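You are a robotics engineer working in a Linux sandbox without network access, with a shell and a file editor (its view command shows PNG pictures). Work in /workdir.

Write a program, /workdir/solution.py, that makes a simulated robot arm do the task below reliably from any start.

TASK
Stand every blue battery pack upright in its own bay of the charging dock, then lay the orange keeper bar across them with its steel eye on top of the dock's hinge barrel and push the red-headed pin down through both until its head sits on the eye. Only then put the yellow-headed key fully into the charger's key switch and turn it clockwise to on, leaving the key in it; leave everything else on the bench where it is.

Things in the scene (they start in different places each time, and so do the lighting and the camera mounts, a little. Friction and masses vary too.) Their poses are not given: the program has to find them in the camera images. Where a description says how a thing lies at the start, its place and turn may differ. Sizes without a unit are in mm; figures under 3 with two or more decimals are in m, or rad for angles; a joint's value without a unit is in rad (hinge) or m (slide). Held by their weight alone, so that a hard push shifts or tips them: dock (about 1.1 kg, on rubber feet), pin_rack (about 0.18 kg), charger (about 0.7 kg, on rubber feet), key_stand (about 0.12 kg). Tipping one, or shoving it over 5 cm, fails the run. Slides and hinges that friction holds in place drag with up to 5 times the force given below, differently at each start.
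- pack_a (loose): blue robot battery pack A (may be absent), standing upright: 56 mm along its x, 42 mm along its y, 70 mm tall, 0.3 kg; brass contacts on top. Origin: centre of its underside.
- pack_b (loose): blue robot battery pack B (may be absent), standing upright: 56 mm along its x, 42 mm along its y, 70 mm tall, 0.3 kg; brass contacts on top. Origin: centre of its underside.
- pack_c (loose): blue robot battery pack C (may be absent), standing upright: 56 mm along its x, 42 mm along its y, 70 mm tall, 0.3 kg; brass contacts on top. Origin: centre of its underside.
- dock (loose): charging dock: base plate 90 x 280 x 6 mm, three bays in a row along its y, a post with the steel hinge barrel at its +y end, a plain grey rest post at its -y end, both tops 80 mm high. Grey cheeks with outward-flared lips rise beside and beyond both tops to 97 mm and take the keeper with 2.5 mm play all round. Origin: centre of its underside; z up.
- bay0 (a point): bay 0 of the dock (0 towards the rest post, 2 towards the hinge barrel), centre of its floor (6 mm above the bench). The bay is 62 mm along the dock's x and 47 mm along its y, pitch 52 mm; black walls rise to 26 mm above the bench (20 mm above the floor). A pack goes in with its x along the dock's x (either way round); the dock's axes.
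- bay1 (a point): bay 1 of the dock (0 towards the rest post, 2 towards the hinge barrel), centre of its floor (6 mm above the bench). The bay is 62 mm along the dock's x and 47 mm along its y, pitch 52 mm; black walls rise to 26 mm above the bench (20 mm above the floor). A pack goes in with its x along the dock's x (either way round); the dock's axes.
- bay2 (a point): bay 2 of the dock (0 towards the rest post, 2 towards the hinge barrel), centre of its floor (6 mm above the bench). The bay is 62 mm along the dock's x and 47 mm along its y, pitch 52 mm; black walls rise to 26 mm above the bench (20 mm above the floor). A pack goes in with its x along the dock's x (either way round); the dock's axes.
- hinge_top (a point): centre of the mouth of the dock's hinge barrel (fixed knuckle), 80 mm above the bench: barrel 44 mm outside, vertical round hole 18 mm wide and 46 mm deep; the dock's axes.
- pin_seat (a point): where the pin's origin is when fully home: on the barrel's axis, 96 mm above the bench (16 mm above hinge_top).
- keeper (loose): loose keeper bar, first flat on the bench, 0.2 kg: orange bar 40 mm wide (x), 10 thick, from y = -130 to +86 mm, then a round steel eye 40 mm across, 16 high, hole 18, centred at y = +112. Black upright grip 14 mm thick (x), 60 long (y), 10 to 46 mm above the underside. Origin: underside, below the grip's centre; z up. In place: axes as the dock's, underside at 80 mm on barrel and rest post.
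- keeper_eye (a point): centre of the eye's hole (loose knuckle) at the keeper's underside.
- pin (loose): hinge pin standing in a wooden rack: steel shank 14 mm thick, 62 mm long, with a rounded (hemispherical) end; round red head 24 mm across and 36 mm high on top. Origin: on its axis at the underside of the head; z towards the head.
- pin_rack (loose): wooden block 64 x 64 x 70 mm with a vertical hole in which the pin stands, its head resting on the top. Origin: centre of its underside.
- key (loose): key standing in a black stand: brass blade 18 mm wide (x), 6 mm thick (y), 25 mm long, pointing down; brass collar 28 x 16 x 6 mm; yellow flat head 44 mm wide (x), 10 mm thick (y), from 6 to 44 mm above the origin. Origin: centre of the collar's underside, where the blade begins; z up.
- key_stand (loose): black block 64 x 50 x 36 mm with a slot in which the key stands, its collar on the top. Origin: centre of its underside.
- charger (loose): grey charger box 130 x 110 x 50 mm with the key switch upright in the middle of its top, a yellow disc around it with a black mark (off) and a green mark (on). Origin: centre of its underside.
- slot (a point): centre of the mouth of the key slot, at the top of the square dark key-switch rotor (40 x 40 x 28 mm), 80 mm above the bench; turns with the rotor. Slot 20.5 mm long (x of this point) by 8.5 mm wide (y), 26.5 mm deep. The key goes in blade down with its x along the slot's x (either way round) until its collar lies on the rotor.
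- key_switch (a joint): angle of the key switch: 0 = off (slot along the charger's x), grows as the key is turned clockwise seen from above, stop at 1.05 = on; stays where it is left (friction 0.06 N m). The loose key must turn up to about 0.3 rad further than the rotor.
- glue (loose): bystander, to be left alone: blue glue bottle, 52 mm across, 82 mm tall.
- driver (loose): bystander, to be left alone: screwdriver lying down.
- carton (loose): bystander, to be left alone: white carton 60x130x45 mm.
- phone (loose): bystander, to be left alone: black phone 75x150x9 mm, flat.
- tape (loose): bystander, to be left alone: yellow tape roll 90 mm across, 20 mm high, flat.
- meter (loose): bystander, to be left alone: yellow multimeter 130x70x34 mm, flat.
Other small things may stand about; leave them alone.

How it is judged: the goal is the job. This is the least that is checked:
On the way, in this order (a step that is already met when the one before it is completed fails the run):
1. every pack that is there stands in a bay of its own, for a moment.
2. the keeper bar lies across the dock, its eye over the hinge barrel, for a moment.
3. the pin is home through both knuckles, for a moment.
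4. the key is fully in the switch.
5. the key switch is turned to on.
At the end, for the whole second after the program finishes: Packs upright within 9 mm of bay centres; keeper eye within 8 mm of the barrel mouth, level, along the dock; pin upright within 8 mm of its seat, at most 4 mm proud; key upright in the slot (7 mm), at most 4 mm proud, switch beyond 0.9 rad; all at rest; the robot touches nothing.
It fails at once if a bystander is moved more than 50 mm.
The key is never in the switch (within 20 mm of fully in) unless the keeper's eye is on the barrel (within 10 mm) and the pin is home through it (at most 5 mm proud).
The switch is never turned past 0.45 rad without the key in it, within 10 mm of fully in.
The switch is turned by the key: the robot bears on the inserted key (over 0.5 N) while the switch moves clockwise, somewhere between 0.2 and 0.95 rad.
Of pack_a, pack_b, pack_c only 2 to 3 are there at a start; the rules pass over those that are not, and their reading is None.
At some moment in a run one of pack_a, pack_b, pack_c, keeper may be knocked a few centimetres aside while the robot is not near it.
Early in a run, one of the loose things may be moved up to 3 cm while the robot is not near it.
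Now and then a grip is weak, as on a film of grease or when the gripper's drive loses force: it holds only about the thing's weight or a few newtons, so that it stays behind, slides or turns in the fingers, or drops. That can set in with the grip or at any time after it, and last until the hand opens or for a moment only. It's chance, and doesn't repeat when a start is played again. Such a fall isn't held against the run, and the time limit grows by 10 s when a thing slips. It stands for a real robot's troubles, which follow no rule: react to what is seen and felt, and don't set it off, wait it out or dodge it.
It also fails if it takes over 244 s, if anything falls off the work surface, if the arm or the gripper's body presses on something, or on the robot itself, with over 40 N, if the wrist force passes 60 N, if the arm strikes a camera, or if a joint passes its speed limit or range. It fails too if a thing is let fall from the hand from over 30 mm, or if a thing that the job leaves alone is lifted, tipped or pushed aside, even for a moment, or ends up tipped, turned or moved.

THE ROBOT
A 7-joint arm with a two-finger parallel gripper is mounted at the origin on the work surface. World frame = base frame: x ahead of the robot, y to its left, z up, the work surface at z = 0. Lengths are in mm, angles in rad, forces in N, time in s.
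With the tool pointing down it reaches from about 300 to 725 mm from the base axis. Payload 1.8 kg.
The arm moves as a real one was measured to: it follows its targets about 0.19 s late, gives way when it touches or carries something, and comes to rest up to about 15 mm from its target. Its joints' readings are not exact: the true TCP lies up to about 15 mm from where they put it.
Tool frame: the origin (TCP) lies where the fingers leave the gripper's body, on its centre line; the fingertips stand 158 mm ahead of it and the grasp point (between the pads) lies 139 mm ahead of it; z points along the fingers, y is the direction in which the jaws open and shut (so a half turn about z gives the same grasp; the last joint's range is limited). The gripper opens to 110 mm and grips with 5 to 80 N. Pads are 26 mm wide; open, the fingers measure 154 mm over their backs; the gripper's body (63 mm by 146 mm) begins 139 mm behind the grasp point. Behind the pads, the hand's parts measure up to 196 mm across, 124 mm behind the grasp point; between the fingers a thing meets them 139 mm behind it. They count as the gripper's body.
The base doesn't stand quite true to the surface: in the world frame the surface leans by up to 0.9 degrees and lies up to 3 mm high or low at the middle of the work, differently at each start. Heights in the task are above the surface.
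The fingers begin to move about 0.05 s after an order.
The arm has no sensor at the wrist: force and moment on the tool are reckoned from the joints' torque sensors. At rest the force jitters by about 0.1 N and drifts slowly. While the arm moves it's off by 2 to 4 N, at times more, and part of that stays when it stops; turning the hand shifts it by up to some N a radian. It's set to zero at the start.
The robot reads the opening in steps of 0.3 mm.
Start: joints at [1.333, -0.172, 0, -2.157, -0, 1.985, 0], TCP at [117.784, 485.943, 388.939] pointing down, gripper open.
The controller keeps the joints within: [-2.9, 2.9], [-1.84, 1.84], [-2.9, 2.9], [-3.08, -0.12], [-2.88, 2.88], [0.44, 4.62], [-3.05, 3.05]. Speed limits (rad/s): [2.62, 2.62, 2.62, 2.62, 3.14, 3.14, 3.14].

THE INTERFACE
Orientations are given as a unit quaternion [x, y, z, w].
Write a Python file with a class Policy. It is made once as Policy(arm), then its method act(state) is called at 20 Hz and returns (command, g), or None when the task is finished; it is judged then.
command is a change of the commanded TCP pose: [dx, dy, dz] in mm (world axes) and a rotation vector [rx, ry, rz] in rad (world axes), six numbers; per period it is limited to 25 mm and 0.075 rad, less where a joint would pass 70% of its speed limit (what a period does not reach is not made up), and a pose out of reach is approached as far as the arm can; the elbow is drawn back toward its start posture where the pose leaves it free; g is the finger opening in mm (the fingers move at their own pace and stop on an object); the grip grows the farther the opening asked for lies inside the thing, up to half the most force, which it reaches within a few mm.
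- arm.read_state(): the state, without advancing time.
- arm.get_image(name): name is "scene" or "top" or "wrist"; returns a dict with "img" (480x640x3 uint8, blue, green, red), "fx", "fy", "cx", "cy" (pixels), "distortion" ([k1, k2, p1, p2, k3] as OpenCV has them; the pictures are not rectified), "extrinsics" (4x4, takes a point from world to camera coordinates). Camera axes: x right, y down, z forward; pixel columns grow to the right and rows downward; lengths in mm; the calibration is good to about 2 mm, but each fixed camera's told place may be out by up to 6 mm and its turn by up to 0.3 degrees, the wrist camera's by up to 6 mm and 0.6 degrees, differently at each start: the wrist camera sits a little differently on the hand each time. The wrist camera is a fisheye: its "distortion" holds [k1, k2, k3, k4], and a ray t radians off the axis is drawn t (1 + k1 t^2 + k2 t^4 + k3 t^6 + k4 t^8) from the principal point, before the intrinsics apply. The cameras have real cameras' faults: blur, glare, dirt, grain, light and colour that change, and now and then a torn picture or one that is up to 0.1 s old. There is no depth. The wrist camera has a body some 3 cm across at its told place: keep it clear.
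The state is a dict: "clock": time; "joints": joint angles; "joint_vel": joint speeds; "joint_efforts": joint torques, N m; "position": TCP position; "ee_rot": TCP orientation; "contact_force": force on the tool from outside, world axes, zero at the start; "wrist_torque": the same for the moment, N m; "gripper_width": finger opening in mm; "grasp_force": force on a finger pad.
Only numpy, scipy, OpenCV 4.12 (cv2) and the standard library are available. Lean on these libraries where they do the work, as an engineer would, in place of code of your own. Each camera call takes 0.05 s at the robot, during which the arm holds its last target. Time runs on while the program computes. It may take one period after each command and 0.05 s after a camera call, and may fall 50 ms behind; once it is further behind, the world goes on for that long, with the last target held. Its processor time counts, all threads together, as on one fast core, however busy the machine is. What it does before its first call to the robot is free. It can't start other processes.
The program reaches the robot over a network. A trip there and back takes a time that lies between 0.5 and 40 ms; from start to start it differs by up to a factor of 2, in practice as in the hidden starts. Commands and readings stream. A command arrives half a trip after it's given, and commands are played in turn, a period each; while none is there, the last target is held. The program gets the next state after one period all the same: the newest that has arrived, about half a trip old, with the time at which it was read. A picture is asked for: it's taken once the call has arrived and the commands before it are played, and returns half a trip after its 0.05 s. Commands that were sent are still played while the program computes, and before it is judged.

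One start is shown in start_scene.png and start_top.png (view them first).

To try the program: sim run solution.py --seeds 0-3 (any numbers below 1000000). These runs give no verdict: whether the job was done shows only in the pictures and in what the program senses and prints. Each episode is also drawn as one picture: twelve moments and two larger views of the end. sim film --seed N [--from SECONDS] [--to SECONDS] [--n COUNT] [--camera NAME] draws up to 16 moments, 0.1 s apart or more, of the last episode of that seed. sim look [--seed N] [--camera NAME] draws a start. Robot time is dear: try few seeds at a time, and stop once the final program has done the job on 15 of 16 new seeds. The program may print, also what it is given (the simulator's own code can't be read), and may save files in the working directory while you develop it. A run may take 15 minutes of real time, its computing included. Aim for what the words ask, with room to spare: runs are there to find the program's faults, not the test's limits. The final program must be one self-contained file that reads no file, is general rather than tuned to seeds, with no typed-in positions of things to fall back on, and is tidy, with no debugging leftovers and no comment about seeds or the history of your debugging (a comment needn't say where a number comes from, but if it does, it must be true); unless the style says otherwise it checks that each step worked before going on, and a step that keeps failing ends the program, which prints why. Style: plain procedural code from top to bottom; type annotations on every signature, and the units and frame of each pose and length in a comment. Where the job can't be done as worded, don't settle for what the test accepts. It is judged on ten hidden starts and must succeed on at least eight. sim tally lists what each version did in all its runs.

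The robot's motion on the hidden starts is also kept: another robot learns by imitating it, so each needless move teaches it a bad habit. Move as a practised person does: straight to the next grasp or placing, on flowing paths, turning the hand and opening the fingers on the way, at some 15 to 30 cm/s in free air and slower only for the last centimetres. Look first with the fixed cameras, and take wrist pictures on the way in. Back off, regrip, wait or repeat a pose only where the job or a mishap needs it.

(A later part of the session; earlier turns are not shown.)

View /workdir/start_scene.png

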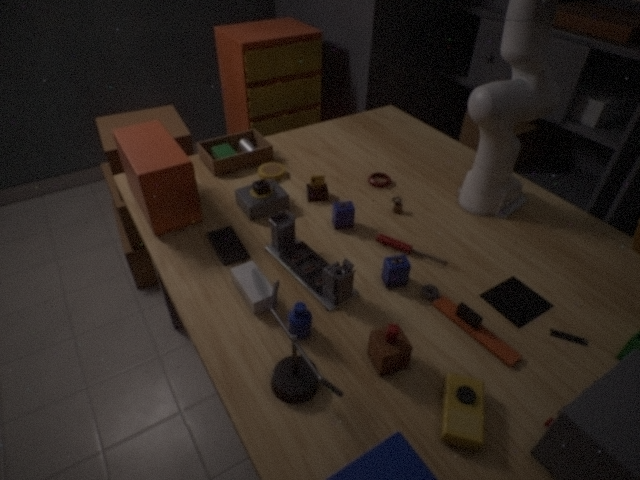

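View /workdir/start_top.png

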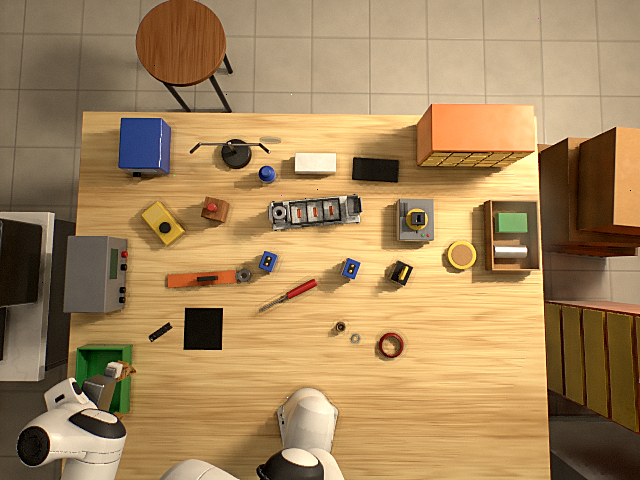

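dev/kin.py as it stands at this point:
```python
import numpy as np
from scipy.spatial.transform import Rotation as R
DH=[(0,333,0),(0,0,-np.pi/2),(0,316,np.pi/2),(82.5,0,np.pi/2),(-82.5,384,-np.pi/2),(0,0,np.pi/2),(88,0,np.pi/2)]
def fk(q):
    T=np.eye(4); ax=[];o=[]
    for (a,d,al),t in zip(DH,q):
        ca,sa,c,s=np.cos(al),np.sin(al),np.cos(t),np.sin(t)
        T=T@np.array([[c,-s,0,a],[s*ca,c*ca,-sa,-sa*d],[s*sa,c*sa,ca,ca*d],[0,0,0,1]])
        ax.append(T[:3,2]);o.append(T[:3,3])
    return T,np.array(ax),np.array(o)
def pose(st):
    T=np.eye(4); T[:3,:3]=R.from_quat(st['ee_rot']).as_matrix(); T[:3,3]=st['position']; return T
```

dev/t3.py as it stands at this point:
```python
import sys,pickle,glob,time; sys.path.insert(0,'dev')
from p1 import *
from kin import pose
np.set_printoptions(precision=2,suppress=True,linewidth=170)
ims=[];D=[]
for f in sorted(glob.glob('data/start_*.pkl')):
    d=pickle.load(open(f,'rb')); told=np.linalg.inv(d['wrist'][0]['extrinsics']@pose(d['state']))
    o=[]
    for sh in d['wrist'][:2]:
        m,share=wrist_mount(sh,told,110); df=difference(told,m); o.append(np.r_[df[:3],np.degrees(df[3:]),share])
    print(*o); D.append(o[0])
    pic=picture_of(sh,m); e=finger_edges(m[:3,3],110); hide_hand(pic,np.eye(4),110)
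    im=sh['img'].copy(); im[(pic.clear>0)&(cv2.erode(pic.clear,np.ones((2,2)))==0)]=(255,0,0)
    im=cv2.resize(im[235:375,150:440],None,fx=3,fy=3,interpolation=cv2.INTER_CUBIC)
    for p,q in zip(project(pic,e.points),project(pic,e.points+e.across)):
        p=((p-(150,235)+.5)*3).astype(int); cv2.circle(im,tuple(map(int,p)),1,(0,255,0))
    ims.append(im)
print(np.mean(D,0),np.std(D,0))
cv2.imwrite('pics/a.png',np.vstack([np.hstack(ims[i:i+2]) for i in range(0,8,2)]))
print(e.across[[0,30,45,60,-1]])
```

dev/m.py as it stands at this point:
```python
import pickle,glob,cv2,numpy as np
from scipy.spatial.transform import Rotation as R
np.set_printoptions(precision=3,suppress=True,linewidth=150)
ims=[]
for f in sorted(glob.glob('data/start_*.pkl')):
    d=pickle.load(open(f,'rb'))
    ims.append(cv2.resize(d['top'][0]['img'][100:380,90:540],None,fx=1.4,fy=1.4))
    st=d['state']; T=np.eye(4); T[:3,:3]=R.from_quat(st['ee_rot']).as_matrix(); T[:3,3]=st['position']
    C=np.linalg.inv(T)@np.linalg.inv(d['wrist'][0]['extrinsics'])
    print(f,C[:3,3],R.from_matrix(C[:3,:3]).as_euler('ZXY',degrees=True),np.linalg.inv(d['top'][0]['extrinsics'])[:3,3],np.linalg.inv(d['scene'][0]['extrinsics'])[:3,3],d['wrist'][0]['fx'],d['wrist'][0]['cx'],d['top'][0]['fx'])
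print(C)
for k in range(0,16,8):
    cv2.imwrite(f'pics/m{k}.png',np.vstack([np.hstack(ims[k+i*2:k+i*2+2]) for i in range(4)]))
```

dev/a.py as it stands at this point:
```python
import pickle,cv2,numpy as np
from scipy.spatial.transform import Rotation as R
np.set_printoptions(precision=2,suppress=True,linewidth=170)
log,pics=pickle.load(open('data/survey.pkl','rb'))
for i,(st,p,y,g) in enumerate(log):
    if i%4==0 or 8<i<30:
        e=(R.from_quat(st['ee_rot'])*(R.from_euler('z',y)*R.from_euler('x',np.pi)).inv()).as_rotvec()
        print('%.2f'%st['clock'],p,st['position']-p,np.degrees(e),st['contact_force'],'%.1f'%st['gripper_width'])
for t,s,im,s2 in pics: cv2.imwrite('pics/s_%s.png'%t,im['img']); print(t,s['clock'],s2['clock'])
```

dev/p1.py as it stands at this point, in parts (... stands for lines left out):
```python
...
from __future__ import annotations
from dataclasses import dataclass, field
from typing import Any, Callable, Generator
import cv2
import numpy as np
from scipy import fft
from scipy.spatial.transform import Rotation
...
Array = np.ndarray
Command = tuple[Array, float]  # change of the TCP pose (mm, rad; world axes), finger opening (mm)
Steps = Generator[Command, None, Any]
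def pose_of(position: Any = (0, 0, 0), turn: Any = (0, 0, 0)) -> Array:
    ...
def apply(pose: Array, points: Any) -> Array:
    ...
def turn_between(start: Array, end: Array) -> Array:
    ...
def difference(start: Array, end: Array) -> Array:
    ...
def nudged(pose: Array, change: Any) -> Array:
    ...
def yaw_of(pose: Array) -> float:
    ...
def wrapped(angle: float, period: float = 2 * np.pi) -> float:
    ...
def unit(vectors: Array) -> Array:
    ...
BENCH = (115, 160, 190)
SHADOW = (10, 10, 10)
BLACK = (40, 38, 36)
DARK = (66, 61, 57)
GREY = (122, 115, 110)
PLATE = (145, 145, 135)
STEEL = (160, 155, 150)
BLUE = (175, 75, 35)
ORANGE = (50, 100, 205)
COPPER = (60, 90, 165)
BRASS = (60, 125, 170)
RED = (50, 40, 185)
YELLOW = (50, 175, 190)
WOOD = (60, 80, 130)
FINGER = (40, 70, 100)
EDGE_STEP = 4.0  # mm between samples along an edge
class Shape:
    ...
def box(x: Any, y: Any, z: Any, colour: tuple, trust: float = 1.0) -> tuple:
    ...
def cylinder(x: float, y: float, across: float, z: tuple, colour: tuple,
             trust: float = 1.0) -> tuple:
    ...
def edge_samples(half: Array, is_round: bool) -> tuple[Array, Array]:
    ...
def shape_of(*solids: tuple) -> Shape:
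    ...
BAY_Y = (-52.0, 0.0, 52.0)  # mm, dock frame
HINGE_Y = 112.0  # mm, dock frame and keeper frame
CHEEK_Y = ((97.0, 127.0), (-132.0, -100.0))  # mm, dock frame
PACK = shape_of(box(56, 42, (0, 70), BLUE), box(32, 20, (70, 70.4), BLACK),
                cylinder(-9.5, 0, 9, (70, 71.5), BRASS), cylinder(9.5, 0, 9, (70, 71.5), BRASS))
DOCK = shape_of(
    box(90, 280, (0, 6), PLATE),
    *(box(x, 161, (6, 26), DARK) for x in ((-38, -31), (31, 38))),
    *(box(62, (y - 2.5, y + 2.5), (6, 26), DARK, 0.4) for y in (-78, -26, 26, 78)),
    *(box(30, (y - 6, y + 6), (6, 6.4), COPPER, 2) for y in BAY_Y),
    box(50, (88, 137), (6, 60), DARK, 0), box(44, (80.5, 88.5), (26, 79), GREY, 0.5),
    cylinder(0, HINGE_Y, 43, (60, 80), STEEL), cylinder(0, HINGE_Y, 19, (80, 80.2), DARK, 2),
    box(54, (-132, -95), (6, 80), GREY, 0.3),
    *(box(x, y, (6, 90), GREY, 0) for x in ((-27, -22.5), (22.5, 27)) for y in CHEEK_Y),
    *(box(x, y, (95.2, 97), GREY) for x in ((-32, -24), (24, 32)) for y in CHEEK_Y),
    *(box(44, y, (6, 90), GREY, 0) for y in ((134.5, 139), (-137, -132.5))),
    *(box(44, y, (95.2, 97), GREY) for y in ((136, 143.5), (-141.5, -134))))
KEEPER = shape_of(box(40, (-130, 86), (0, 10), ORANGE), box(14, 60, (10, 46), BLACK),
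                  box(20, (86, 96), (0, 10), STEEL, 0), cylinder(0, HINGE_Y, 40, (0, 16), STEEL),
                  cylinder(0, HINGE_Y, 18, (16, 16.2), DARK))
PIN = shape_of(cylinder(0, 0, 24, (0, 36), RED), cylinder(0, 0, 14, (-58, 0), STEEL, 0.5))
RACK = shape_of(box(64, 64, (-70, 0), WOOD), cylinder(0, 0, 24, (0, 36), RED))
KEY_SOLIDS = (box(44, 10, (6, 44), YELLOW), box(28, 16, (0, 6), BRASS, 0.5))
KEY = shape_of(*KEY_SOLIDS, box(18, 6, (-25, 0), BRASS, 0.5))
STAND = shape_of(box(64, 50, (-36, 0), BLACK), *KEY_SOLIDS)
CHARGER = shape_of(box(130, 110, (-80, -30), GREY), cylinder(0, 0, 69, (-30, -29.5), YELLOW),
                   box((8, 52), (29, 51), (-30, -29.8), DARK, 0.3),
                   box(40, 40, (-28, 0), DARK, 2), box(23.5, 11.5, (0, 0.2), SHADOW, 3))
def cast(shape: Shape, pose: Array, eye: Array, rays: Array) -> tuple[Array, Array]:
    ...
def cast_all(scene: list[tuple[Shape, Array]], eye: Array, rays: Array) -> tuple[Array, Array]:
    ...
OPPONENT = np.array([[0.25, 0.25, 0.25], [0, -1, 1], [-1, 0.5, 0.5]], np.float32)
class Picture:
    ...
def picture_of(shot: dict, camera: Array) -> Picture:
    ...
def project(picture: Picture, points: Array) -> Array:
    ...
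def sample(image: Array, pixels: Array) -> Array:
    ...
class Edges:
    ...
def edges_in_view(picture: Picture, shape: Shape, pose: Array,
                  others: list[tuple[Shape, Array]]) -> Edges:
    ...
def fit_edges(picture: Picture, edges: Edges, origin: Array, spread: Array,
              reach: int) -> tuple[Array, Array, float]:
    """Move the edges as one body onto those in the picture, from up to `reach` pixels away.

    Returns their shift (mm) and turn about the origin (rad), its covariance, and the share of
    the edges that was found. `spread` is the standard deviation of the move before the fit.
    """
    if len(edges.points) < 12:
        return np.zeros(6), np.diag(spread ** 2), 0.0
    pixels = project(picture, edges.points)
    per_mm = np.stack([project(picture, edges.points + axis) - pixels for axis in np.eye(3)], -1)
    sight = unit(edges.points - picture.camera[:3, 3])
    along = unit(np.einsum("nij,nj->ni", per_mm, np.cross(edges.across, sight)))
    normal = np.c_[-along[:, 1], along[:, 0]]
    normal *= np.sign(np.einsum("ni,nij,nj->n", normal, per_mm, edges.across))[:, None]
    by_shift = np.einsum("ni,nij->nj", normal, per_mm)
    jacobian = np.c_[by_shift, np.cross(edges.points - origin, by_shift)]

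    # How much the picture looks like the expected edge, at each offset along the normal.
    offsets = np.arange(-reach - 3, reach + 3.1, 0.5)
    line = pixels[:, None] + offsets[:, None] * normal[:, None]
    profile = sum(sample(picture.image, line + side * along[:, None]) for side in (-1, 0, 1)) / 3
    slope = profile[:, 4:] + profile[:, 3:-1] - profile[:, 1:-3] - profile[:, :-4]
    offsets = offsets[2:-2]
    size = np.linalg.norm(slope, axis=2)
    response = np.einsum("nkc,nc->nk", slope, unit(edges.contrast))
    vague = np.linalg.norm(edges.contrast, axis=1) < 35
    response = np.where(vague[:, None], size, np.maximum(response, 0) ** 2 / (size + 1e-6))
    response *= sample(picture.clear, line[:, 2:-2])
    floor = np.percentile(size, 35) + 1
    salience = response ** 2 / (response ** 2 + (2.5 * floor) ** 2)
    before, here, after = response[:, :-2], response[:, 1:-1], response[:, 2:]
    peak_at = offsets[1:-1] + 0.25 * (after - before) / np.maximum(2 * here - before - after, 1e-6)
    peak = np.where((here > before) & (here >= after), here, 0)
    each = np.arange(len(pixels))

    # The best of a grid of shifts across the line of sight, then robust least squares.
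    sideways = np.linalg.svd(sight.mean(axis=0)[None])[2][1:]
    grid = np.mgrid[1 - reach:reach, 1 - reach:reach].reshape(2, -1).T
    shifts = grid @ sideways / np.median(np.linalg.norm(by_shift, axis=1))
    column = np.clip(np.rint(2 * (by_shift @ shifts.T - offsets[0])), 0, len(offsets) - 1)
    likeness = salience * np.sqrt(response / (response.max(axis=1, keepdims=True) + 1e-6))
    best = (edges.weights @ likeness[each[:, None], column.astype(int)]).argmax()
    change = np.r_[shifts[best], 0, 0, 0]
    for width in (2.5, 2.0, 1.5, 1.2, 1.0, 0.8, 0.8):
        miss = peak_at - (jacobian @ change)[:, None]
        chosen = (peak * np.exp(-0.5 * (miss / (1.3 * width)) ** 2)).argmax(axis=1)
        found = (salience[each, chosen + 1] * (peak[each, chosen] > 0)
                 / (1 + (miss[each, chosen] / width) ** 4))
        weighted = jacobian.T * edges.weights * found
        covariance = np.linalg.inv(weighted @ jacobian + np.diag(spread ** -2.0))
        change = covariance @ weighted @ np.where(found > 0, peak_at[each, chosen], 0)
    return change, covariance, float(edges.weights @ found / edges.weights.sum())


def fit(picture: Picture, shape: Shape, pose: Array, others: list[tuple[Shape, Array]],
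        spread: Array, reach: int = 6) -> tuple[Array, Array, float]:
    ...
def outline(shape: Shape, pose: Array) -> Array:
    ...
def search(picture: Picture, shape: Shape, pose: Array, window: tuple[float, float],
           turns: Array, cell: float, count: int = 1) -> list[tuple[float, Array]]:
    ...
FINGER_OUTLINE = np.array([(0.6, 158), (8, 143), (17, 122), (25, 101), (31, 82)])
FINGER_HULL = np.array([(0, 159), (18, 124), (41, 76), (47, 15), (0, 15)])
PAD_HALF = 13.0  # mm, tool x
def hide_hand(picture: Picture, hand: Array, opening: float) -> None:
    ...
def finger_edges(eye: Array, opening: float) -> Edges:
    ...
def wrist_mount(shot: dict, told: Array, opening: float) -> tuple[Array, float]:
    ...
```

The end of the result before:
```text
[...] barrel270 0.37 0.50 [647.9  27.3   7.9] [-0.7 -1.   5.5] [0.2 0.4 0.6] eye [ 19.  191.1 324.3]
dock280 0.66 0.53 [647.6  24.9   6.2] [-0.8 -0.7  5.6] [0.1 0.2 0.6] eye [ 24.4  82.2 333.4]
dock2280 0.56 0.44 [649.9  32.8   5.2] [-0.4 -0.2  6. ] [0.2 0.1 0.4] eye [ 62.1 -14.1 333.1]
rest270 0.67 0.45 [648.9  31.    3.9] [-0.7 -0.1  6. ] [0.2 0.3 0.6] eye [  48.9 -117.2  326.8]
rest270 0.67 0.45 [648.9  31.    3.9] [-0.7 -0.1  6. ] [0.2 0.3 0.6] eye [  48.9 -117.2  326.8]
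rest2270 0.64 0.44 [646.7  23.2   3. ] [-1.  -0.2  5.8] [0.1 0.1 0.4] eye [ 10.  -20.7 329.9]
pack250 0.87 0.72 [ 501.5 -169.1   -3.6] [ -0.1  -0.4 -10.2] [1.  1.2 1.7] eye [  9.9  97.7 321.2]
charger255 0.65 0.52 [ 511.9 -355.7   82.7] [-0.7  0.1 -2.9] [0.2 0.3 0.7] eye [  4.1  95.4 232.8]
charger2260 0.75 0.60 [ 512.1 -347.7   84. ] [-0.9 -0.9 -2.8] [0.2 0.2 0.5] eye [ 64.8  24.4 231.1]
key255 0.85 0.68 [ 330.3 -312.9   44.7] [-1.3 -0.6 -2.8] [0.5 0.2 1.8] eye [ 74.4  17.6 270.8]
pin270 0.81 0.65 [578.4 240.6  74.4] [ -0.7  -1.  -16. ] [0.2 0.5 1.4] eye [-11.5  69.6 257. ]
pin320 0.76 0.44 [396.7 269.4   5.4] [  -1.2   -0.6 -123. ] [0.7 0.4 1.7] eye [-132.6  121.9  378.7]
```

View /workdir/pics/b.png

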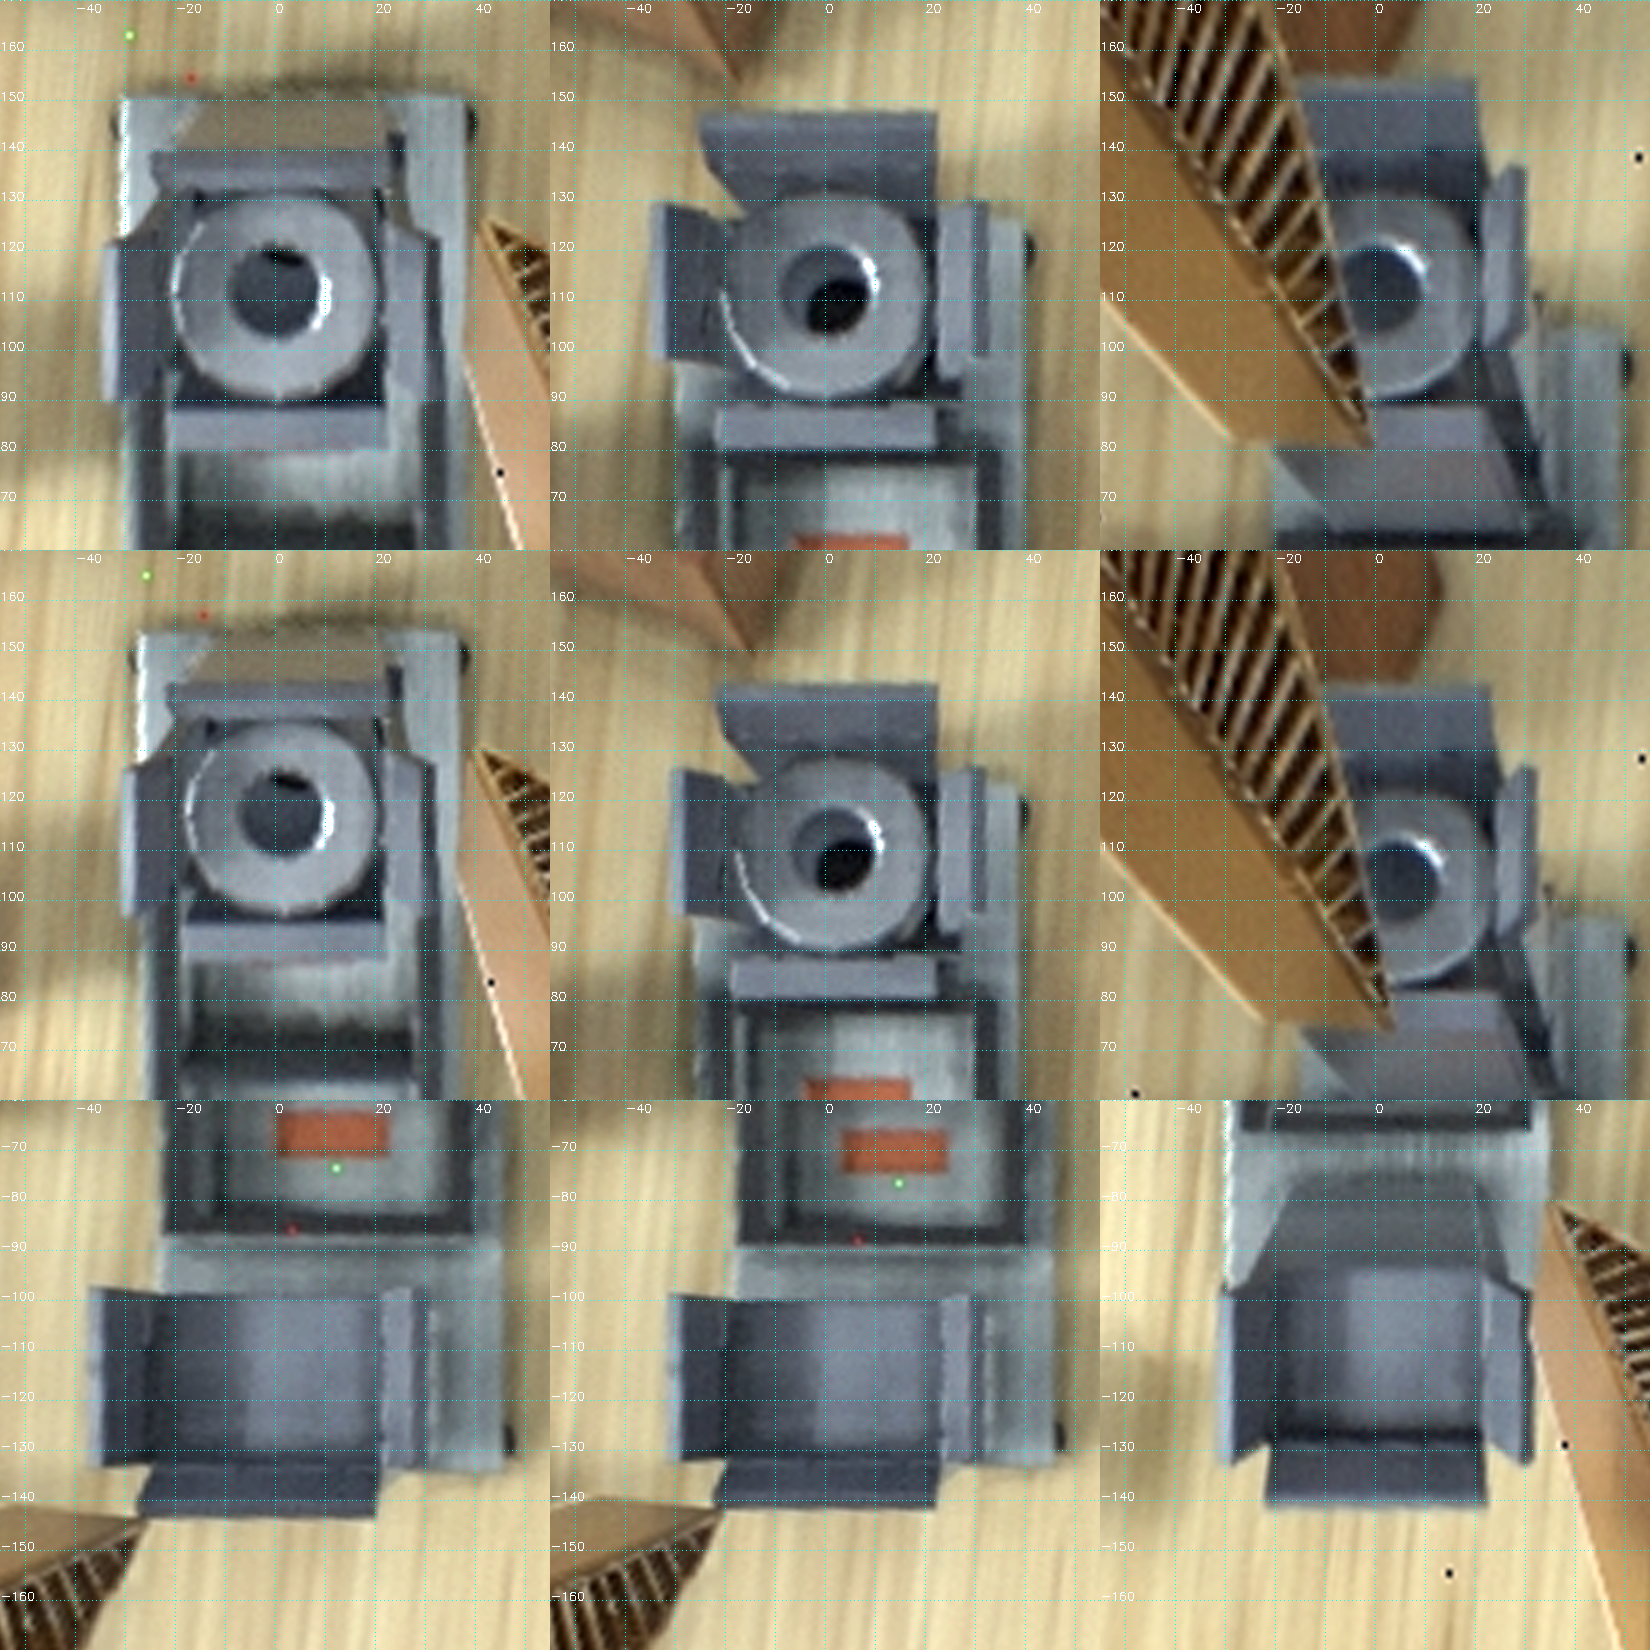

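```bash
cd /workdir; sed -i 's/fx=3,fy=3/fx=6,fy=6/; s/+.5)\*3)/+.5)*6)/; s/np.vstack(\[np.hstack(ims\[i:i+2\]) for i in range(0,8,2)\])/np.vstack([ims[5],ims[11]])/' dev/t3.py; python3 dev/t3.py >/dev/null
```

View /workdir/pics/a.png

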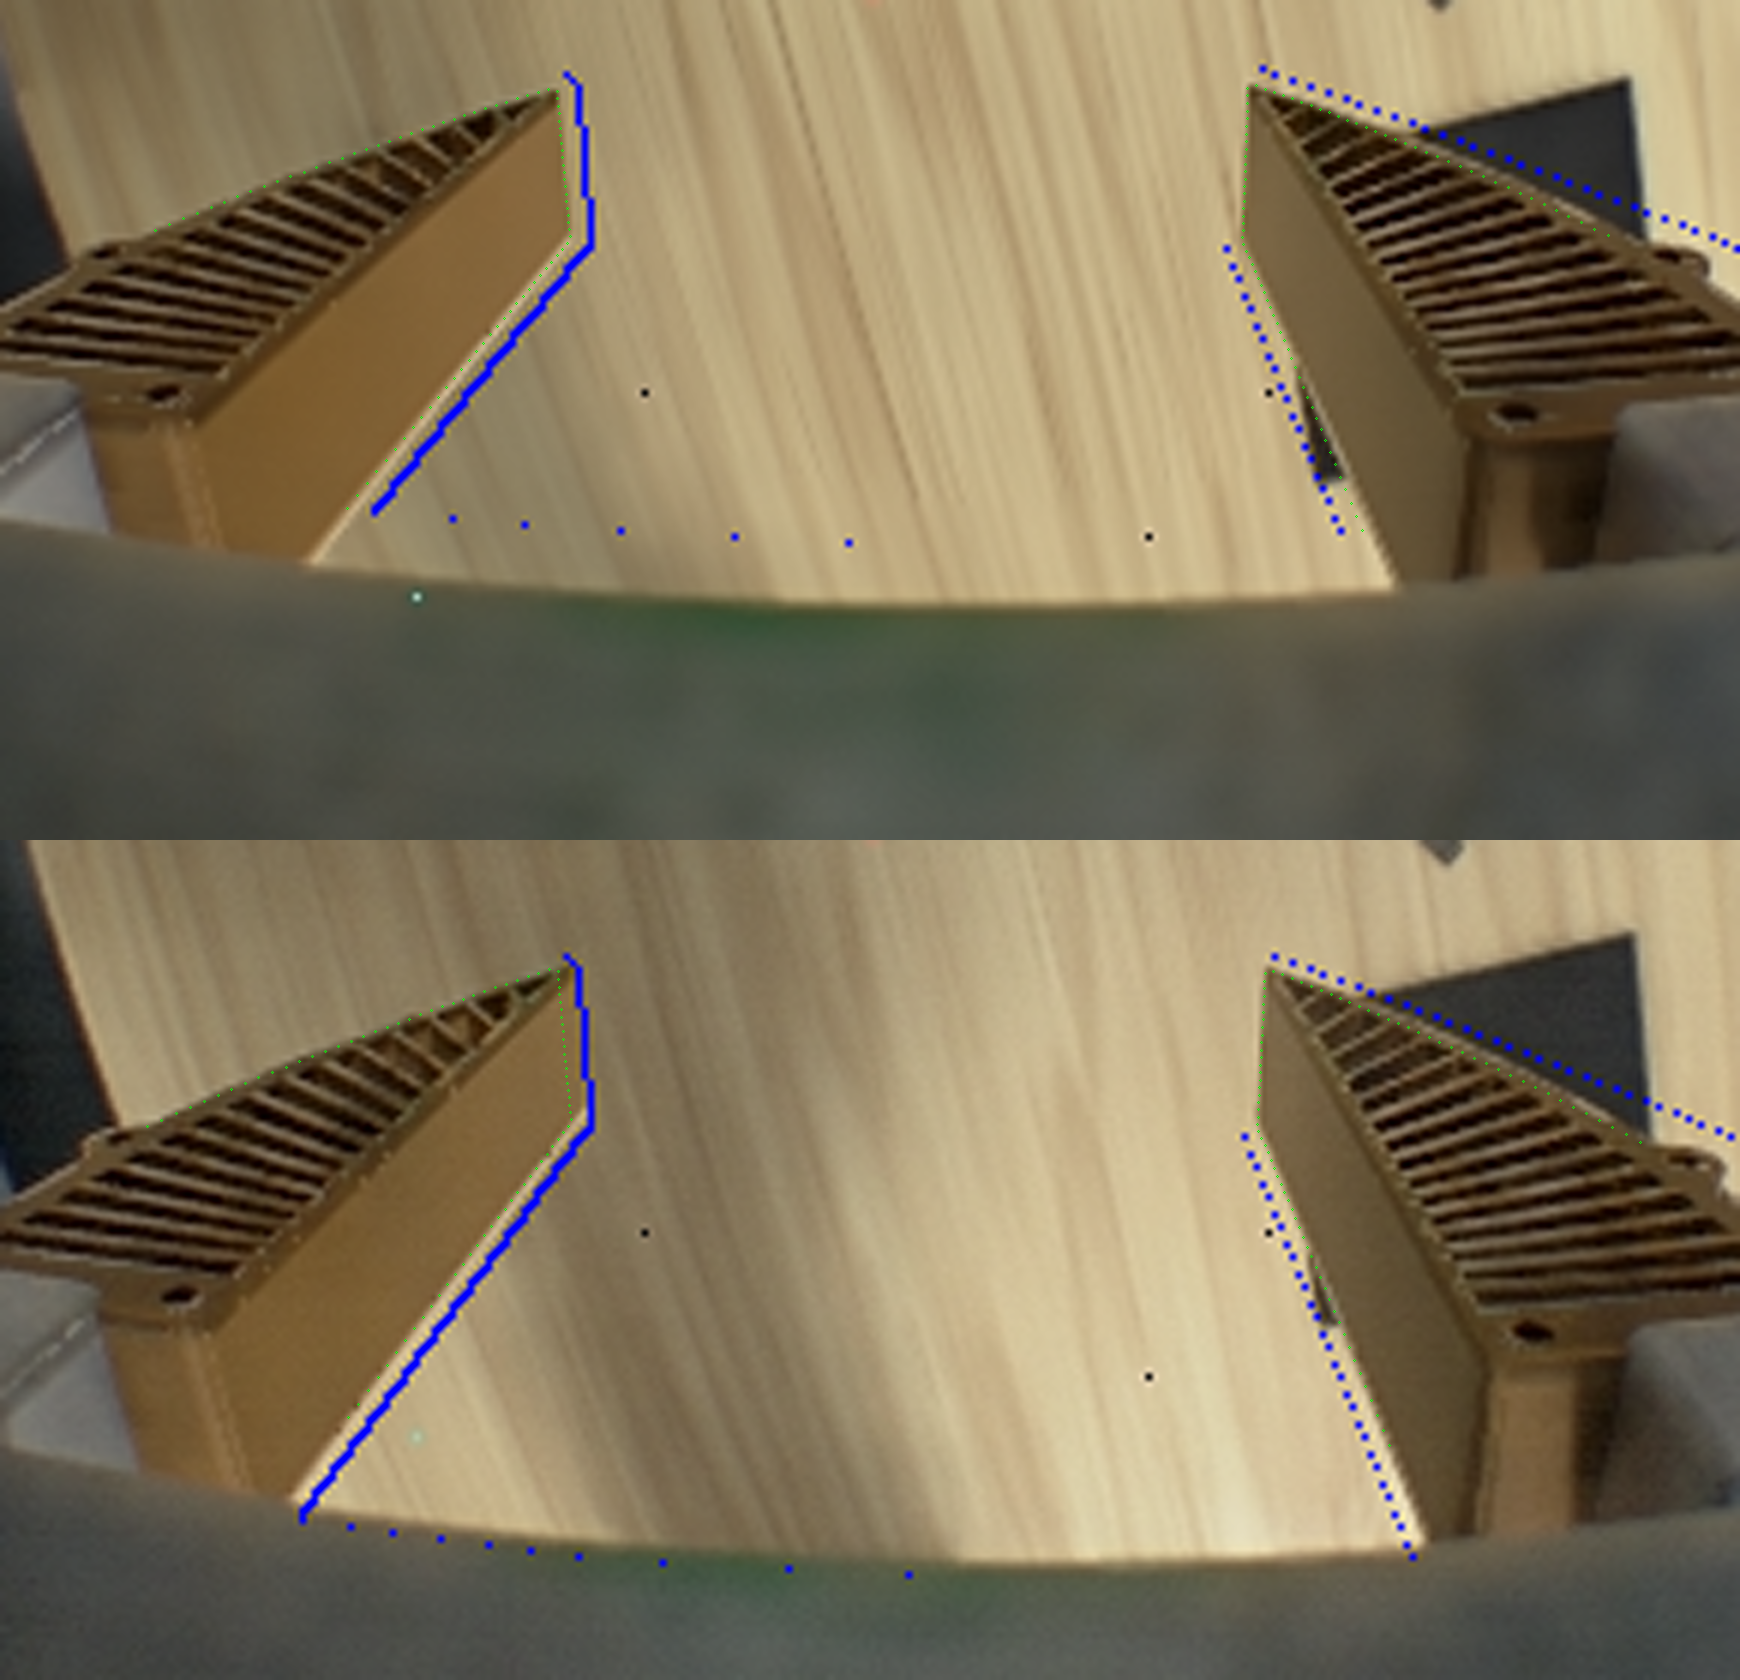

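```bash
cd /workdir; export OMP_NUM_THREADS=1 OPENBLAS_NUM_THREADS=1; cat > dev/t4.py <<'E'
import sys,pickle,glob,time; sys.path.insert(0,'dev')
from p1 import *
import p1
from kin import pose
from scipy.optimize import least_squares
np.set_printoptions(precision=2,suppress=True,linewidth=170)
def lines(m):
    xr,zt,yp,yi,zb,o1,o2,o3,o4,xf=m
    return [([(xf,yp,zt),(xr,yp,zt),(xr,yp,70)],(FINGER,BENCH)),
            ([(xf,o4,55),(xf,o3,85),(xf,o2,115),(xf,o1,148)],(SHADOW,FINGER)),
            ([(xf,yi,140),(xf,yi,50)],(SHADOW,FINGER))]
m0=np.array([-13,158,0,2.5,45,4.5,17,26.5,33,13.])
def edges(m,eye,w):
    P,A,C,S=[],[],[],[]; k=0
    for side in (-1,1):
        for li,((l,c),(l0,_)) in enumerate(zip(lines(m),lines(m0))):
            l=(np.array(l)+(0,w/2,0))*(1,side,1); l0=np.array(l0)
            for i in range(len(l)-1):
                n=int(np.linalg.norm((l0[i+1]-l0[i])*(1,1,.4))/1.2)
                p=l[i]+np.outer((np.arange(n)+.5)/n,l[i+1]-l[i]); P.append(p)
                A.append((side if li!=2 else side)*unit(np.cross(l[i+1]-l[i],p-eye))); C.append(np.tile(OPPONENT@np.subtract(*c),(n,1))); S+=[k]*n; k+=1
    return Edges(np.vstack(P),np.vstack(A),np.vstack(C),np.ones(len(S))),np.array(S)
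shots=[]
for i,f in enumerate(sorted(glob.glob('data/start_*.pkl'))):
    d=pickle.load(open(f,'rb')); told=np.linalg.inv(d['wrist'][0]['extrinsics']@pose(d['state'])); shots.append((i,d['wrist'][2],110))
log,pics=pickle.load(open('data/survey.pkl','rb'))
for t,s,im,_ in pics:
    if t in('g56','g80','key255','pack250'): shots.append((0,im,s['gripper_width']))
pcs=[picture_of(s,told) for _,s,_ in shots]
X=np.zeros((16,6)); m=m0.copy()
for k in range(16):
    pic=pcs[k]
    for reach in (12,4,3):
        eye=pic.camera[:3,3]; ch,_,sh=fit_edges(pic,edges(m,eye,110)[0],eye,np.array([4,4,4,.004,.004,.004]),reach)
        pic.camera=pose_of(eye)@np.linalg.inv(pose_of(ch[:3],ch[3:]))@pose_of(-eye)@pic.camera
    X[k]=difference(told,pic.camera); print(X[k]*[1,1,1,57,57,57],'%.2f'%sh)
for it in range(6):
    corr=[]
    for (k,_,w),pic in zip(shots,pcs):
        pic.camera=nudged(told,X[k]); e,S=edges(m,pic.camera[:3,3],w); px=project(pic,e.points)
        al=unit(project(pic,e.points+np.cross(e.across,unit(e.points-pic.camera[:3,3])))-px); n=np.c_[-al[:,1],al[:,0]]
        n*=np.sign(((project(pic,e.points+e.across)-px)*n).sum(1))[:,None]
        off=np.arange(-4,4.01,.25); ln=px[:,None]+off[:,None]*n[:,None]
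        pr=sum(sample(pic.image,ln+s*al[:,None]) for s in (-1,0,1))
        r=np.einsum('nkc,nc->nk',pr[:,6:]-pr[:,:-6],unit(e.contrast))*np.exp(-.5*(off[3:-3]/2)**2)
        corr.append((px+off[3:-3][r.argmax(1)][:,None]*n,n))
    def res(v):
        mm=v[:10]; XX=v[10:].reshape(16,6); o=[]
        for (k,_,w),pic,(t,n) in zip(shots,pcs,corr):
            pic.camera=nudged(told,XX[k]); o.append(((project(pic,edges(mm,told[:3,3],w)[0].points)-t)*n).sum(1))
        return np.r_[np.concatenate(o),(XX/[3,3,3,.004,.004,.004]).ravel()*1.5,XX.mean(0)/[3,3,3,.004,.004,.004]*20,(mm-m0)/[1,3,1,3,1,3,3,3,3,1]]
    s=least_squares(res,np.r_[m,X.ravel()],loss='soft_l1',f_scale=.5,x_scale=np.r_[np.ones(10),np.tile([1,1,1,.003,.003,.003],16)],max_nfev=4)
    m=s.x[:10]; X=s.x[10:].reshape(16,6); r=s.fun[:len(S)*len(shots)].reshape(len(shots),-1)
    print(m,np.median(np.abs(r)),np.array([np.median(r[:,S==k]) for k in range(S.max()+1)]))
print(X*[1,1,1,57,57,57]); print(X.mean(0)*[1,1,1,57,57,57])
print(np.array([[np.median(rr[S==k]) for k in range(S.max()+1)] for rr in r]))
ims=[]
for i in (5,11):
    pic=pcs[i]; pic.camera=nudged(told,X[i]); im=cv2.resize(shots[i][1]['img'][235:375,150:440],None,fx=6,fy=6,interpolation=cv2.INTER_CUBIC)
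    for p in project(pic,edges(m,told[:3,3],110)[0].points): cv2.circle(im,tuple(map(int,(p-(150,235)+.5)*6)),1,(0,255,0))
    ims.append(im)
cv2.imwrite('pics/a.png',np.vstack(ims))
E
python3 dev/t4.py
```

View /workdir/pics/a.png

```text
[ 3.42  3.42  5.46 -0.25 -0.72  0.01] 0.39
[ 2.16  0.46  3.69  0.15 -0.05  0.13] 0.53
[ 4.37  2.63  1.91  0.83 -0.46 -0.24] 0.52
[-0.09  2.31  5.42  0.19 -0.41  0.28] 0.43
[-3.39  1.    0.02  0.37 -0.63 -0.05] 0.46
[ 0.27  2.18 -1.76  0.16 -0.81  0.44] 0.50
[ 1.44  0.42  7.58  0.2  -0.66  0.23] 0.40
[ 0.97  3.94  3.79  0.26 -0.54  0.44] 0.50
[ 2.91  4.48  4.16  0.6  -0.76 -0.29] 0.54
[ 1.14  0.49  4.85  0.54 -0.81  0.11] 0.49
[ 5.18  5.04  0.08 -0.05 -0.94  0.2 ] 0.57
[ 5.07  2.09  3.89  0.68 -0.66  0.3 ] 0.49
[-0.36  4.05 -6.31 -0.59 -0.24  0.81] 0.51
[ 1.89  0.28  6.44  0.71 -1.    0.05] 0.49
[ 3.04  1.46  4.02  0.36 -0.53  0.13] 0.45
[ 0.01  7.19  6.79  0.16 -0.49  0.07] 0.50
[-13.15 157.12   0.29   2.08  45.     4.37  17.24  25.35  30.7   12.61] 0.34436893404869756 [ 0.06 -0.21 -0.38  0.56 -0.    0.72 -0.11  0.09 -0.02 -0.15 -0.    0.26]
[-12.59 157.25   0.38   1.9   45.     4.74  18.23  26.41  31.31  12.71] 0.24938709259584863 [-0.   -0.09 -0.13  0.69 -0.01  0.19 -0.05  0.15  0.04 -0.19 -0.02 -0.  ]
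[-13.44 156.79   0.31   1.83  45.     4.99  18.61  26.59  31.62  11.59] 0.24116877637336115 [-0.02 -0.06 -0.2   0.75  0.01  0.08  0.05  0.11  0.15 -0.13 -0.05 -0.1 ]
[-12.6  156.87   0.3    1.77  45.     5.23  18.68  26.53  31.45  12.4 ] 0.2488963869087346 [-0.01 -0.04 -0.22  0.75  0.    0.14  0.    0.17  0.17 -0.18 -0.03 -0.07]
[-12.75 157.02   0.35   1.79  45.     5.19  18.68  26.57  31.48  12.33] 0.2500916279819716 [-0.   -0.02 -0.23  0.74 -0.01  0.04 -0.    0.23  0.06 -0.22 -0.01 -0.05]
[-12.7  156.93   0.33   1.77  45.     5.14  18.63  26.52  31.45  12.36] 0.2489996574955664 [-0.01 -0.02 -0.24  0.75  0.    0.01 -0.    0.23  0.23 -0.24 -0.01 -0.03]
[[ 1.45  5.44  1.65  0.22  0.08 -0.  ]
 [ 2.23 -2.44  0.83 -0.53  0.03  0.02]
 [ 3.25 -0.2  -1.65  0.19  0.01 -0.5 ]
 [-1.33  0.31  1.61 -0.18  0.05  0.03]
 [-5.03 -0.9  -1.97  0.02 -0.15 -0.21]
 [-2.41  1.1  -5.04 -0.05  0.01  0.33]
 [-0.51 -1.61  3.76 -0.18  0.04 -0.05]
 [-1.02  2.93  0.26  0.04  0.14  0.3 ]
 [ 0.68  2.74  0.54  0.23  0.02 -0.54]
 [-0.73 -1.69  1.22  0.06 -0.15 -0.11]
 [ 2.44  4.02 -3.3  -0.25 -0.04  0.01]
 [ 3.51 -0.21 -2.01  0.33  0.02 -0.12]
 [-1.65  4.69 -2.78  0.08 -0.04  0.55]
 [-0.31 -1.97  2.58  0.22 -0.23 -0.19]
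 [ 1.69 -1.09  1.21 -0.14 -0.08 -0.14]
 [-2.16  5.13  2.93 -0.29  0.28 -0.2 ]]
[ 0.01  1.02 -0.01 -0.01 -0.   -0.05]
[[ 0.   -0.25 -0.25 -0.    0.25  0.    0.5  -0.5   0.5   0.5   0.5  -0.24]
 [-0.02 -0.02 -0.25  1.01  0.26  0.23 -0.01  0.48  0.26  0.02  0.02 -0.25]
 [ 0.24 -0.01 -0.24  0.89  0.01  0.25 -0.    0.26  0.25 -0.13 -0.02 -0.25]
 [ 0.02 -0.25 -0.24  0.38 -0.25  0.   -0.    0.5   0.24 -0.26 -0.01 -0.24]
 [-0.02 -0.26 -0.25  0.63  0.   -0.01  0.02 -0.24 -0.22 -0.35 -0.23 -0.  ]
 [-0.01 -0.24 -0.04 -0.03 -0.28  0.01  0.    0.49 -0.23 -0.23  0.26 -0.24]
 [-0.01 -0.   -0.25  1.38 -0.    0.26 -0.01  0.25  0.01 -0.25 -0.01 -0.26]
 [ 0.   -0.   -0.25  0.38 -0.25  0.25 -0.24  0.51  0.25 -0.12  0.24 -0.24]
 [-0.02 -0.01 -0.26  1.25 -0.    0.13  0.    0.25  0.01 -0.25 -0.01 -0.25]
 [ 0.   -0.02  0.03  0.52  0.01 -0.01  0.02  0.01  0.01 -0.24  0.    0.01]
 [ 0.   -0.25 -0.01 -0.   -0.01  0.26 -0.    0.26  0.21 -0.27  0.23 -0.24]
 [ 0.23 -0.25 -0.03  1.11 -0.27  0.25 -0.02  0.5   0.22 -0.02 -0.02 -0.24]
 [-0.02  0.25  0.24  0.25  0.24  0.   -0.04 -0.51  0.97  0.23 -0.03  0.25]
 [-0.01 -0.25 -0.26  0.62 -0.    0.13 -0.02  0.23 -0.03 -0.13  0.01 -0.24]
 [-0.02 -0.26 -0.23  1.01 -0.24 -0.01  0.26 -0.24 -0.23 -0.49 -0.25  0.  ]
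 [-0.    0.25 -0.26  1.38  0.01  0.01 -0.   -0.01  0.24 -0.38 -0.26 -0.02]
 [ 0.    0.5  -0.01  1.   -0.   -0.    0.75  0.    0.   -0.25 -0.75  0.51]
 [ 0.   -0.   -0.01  0.37 -0.25  0.    0.75 -0.    0.25  0.25  0.25  0.01]
 [-0.01  0.23 -0.23  0.63  0.25 -0.02 -2.52 -2.01  0.5  -0.24 -0.5   0.49]
 [-0.01  0.24 -0.25  0.63  0.   -0.01 -2.26 -0.01  0.49 -0.25 -0.25  0.25]]
```

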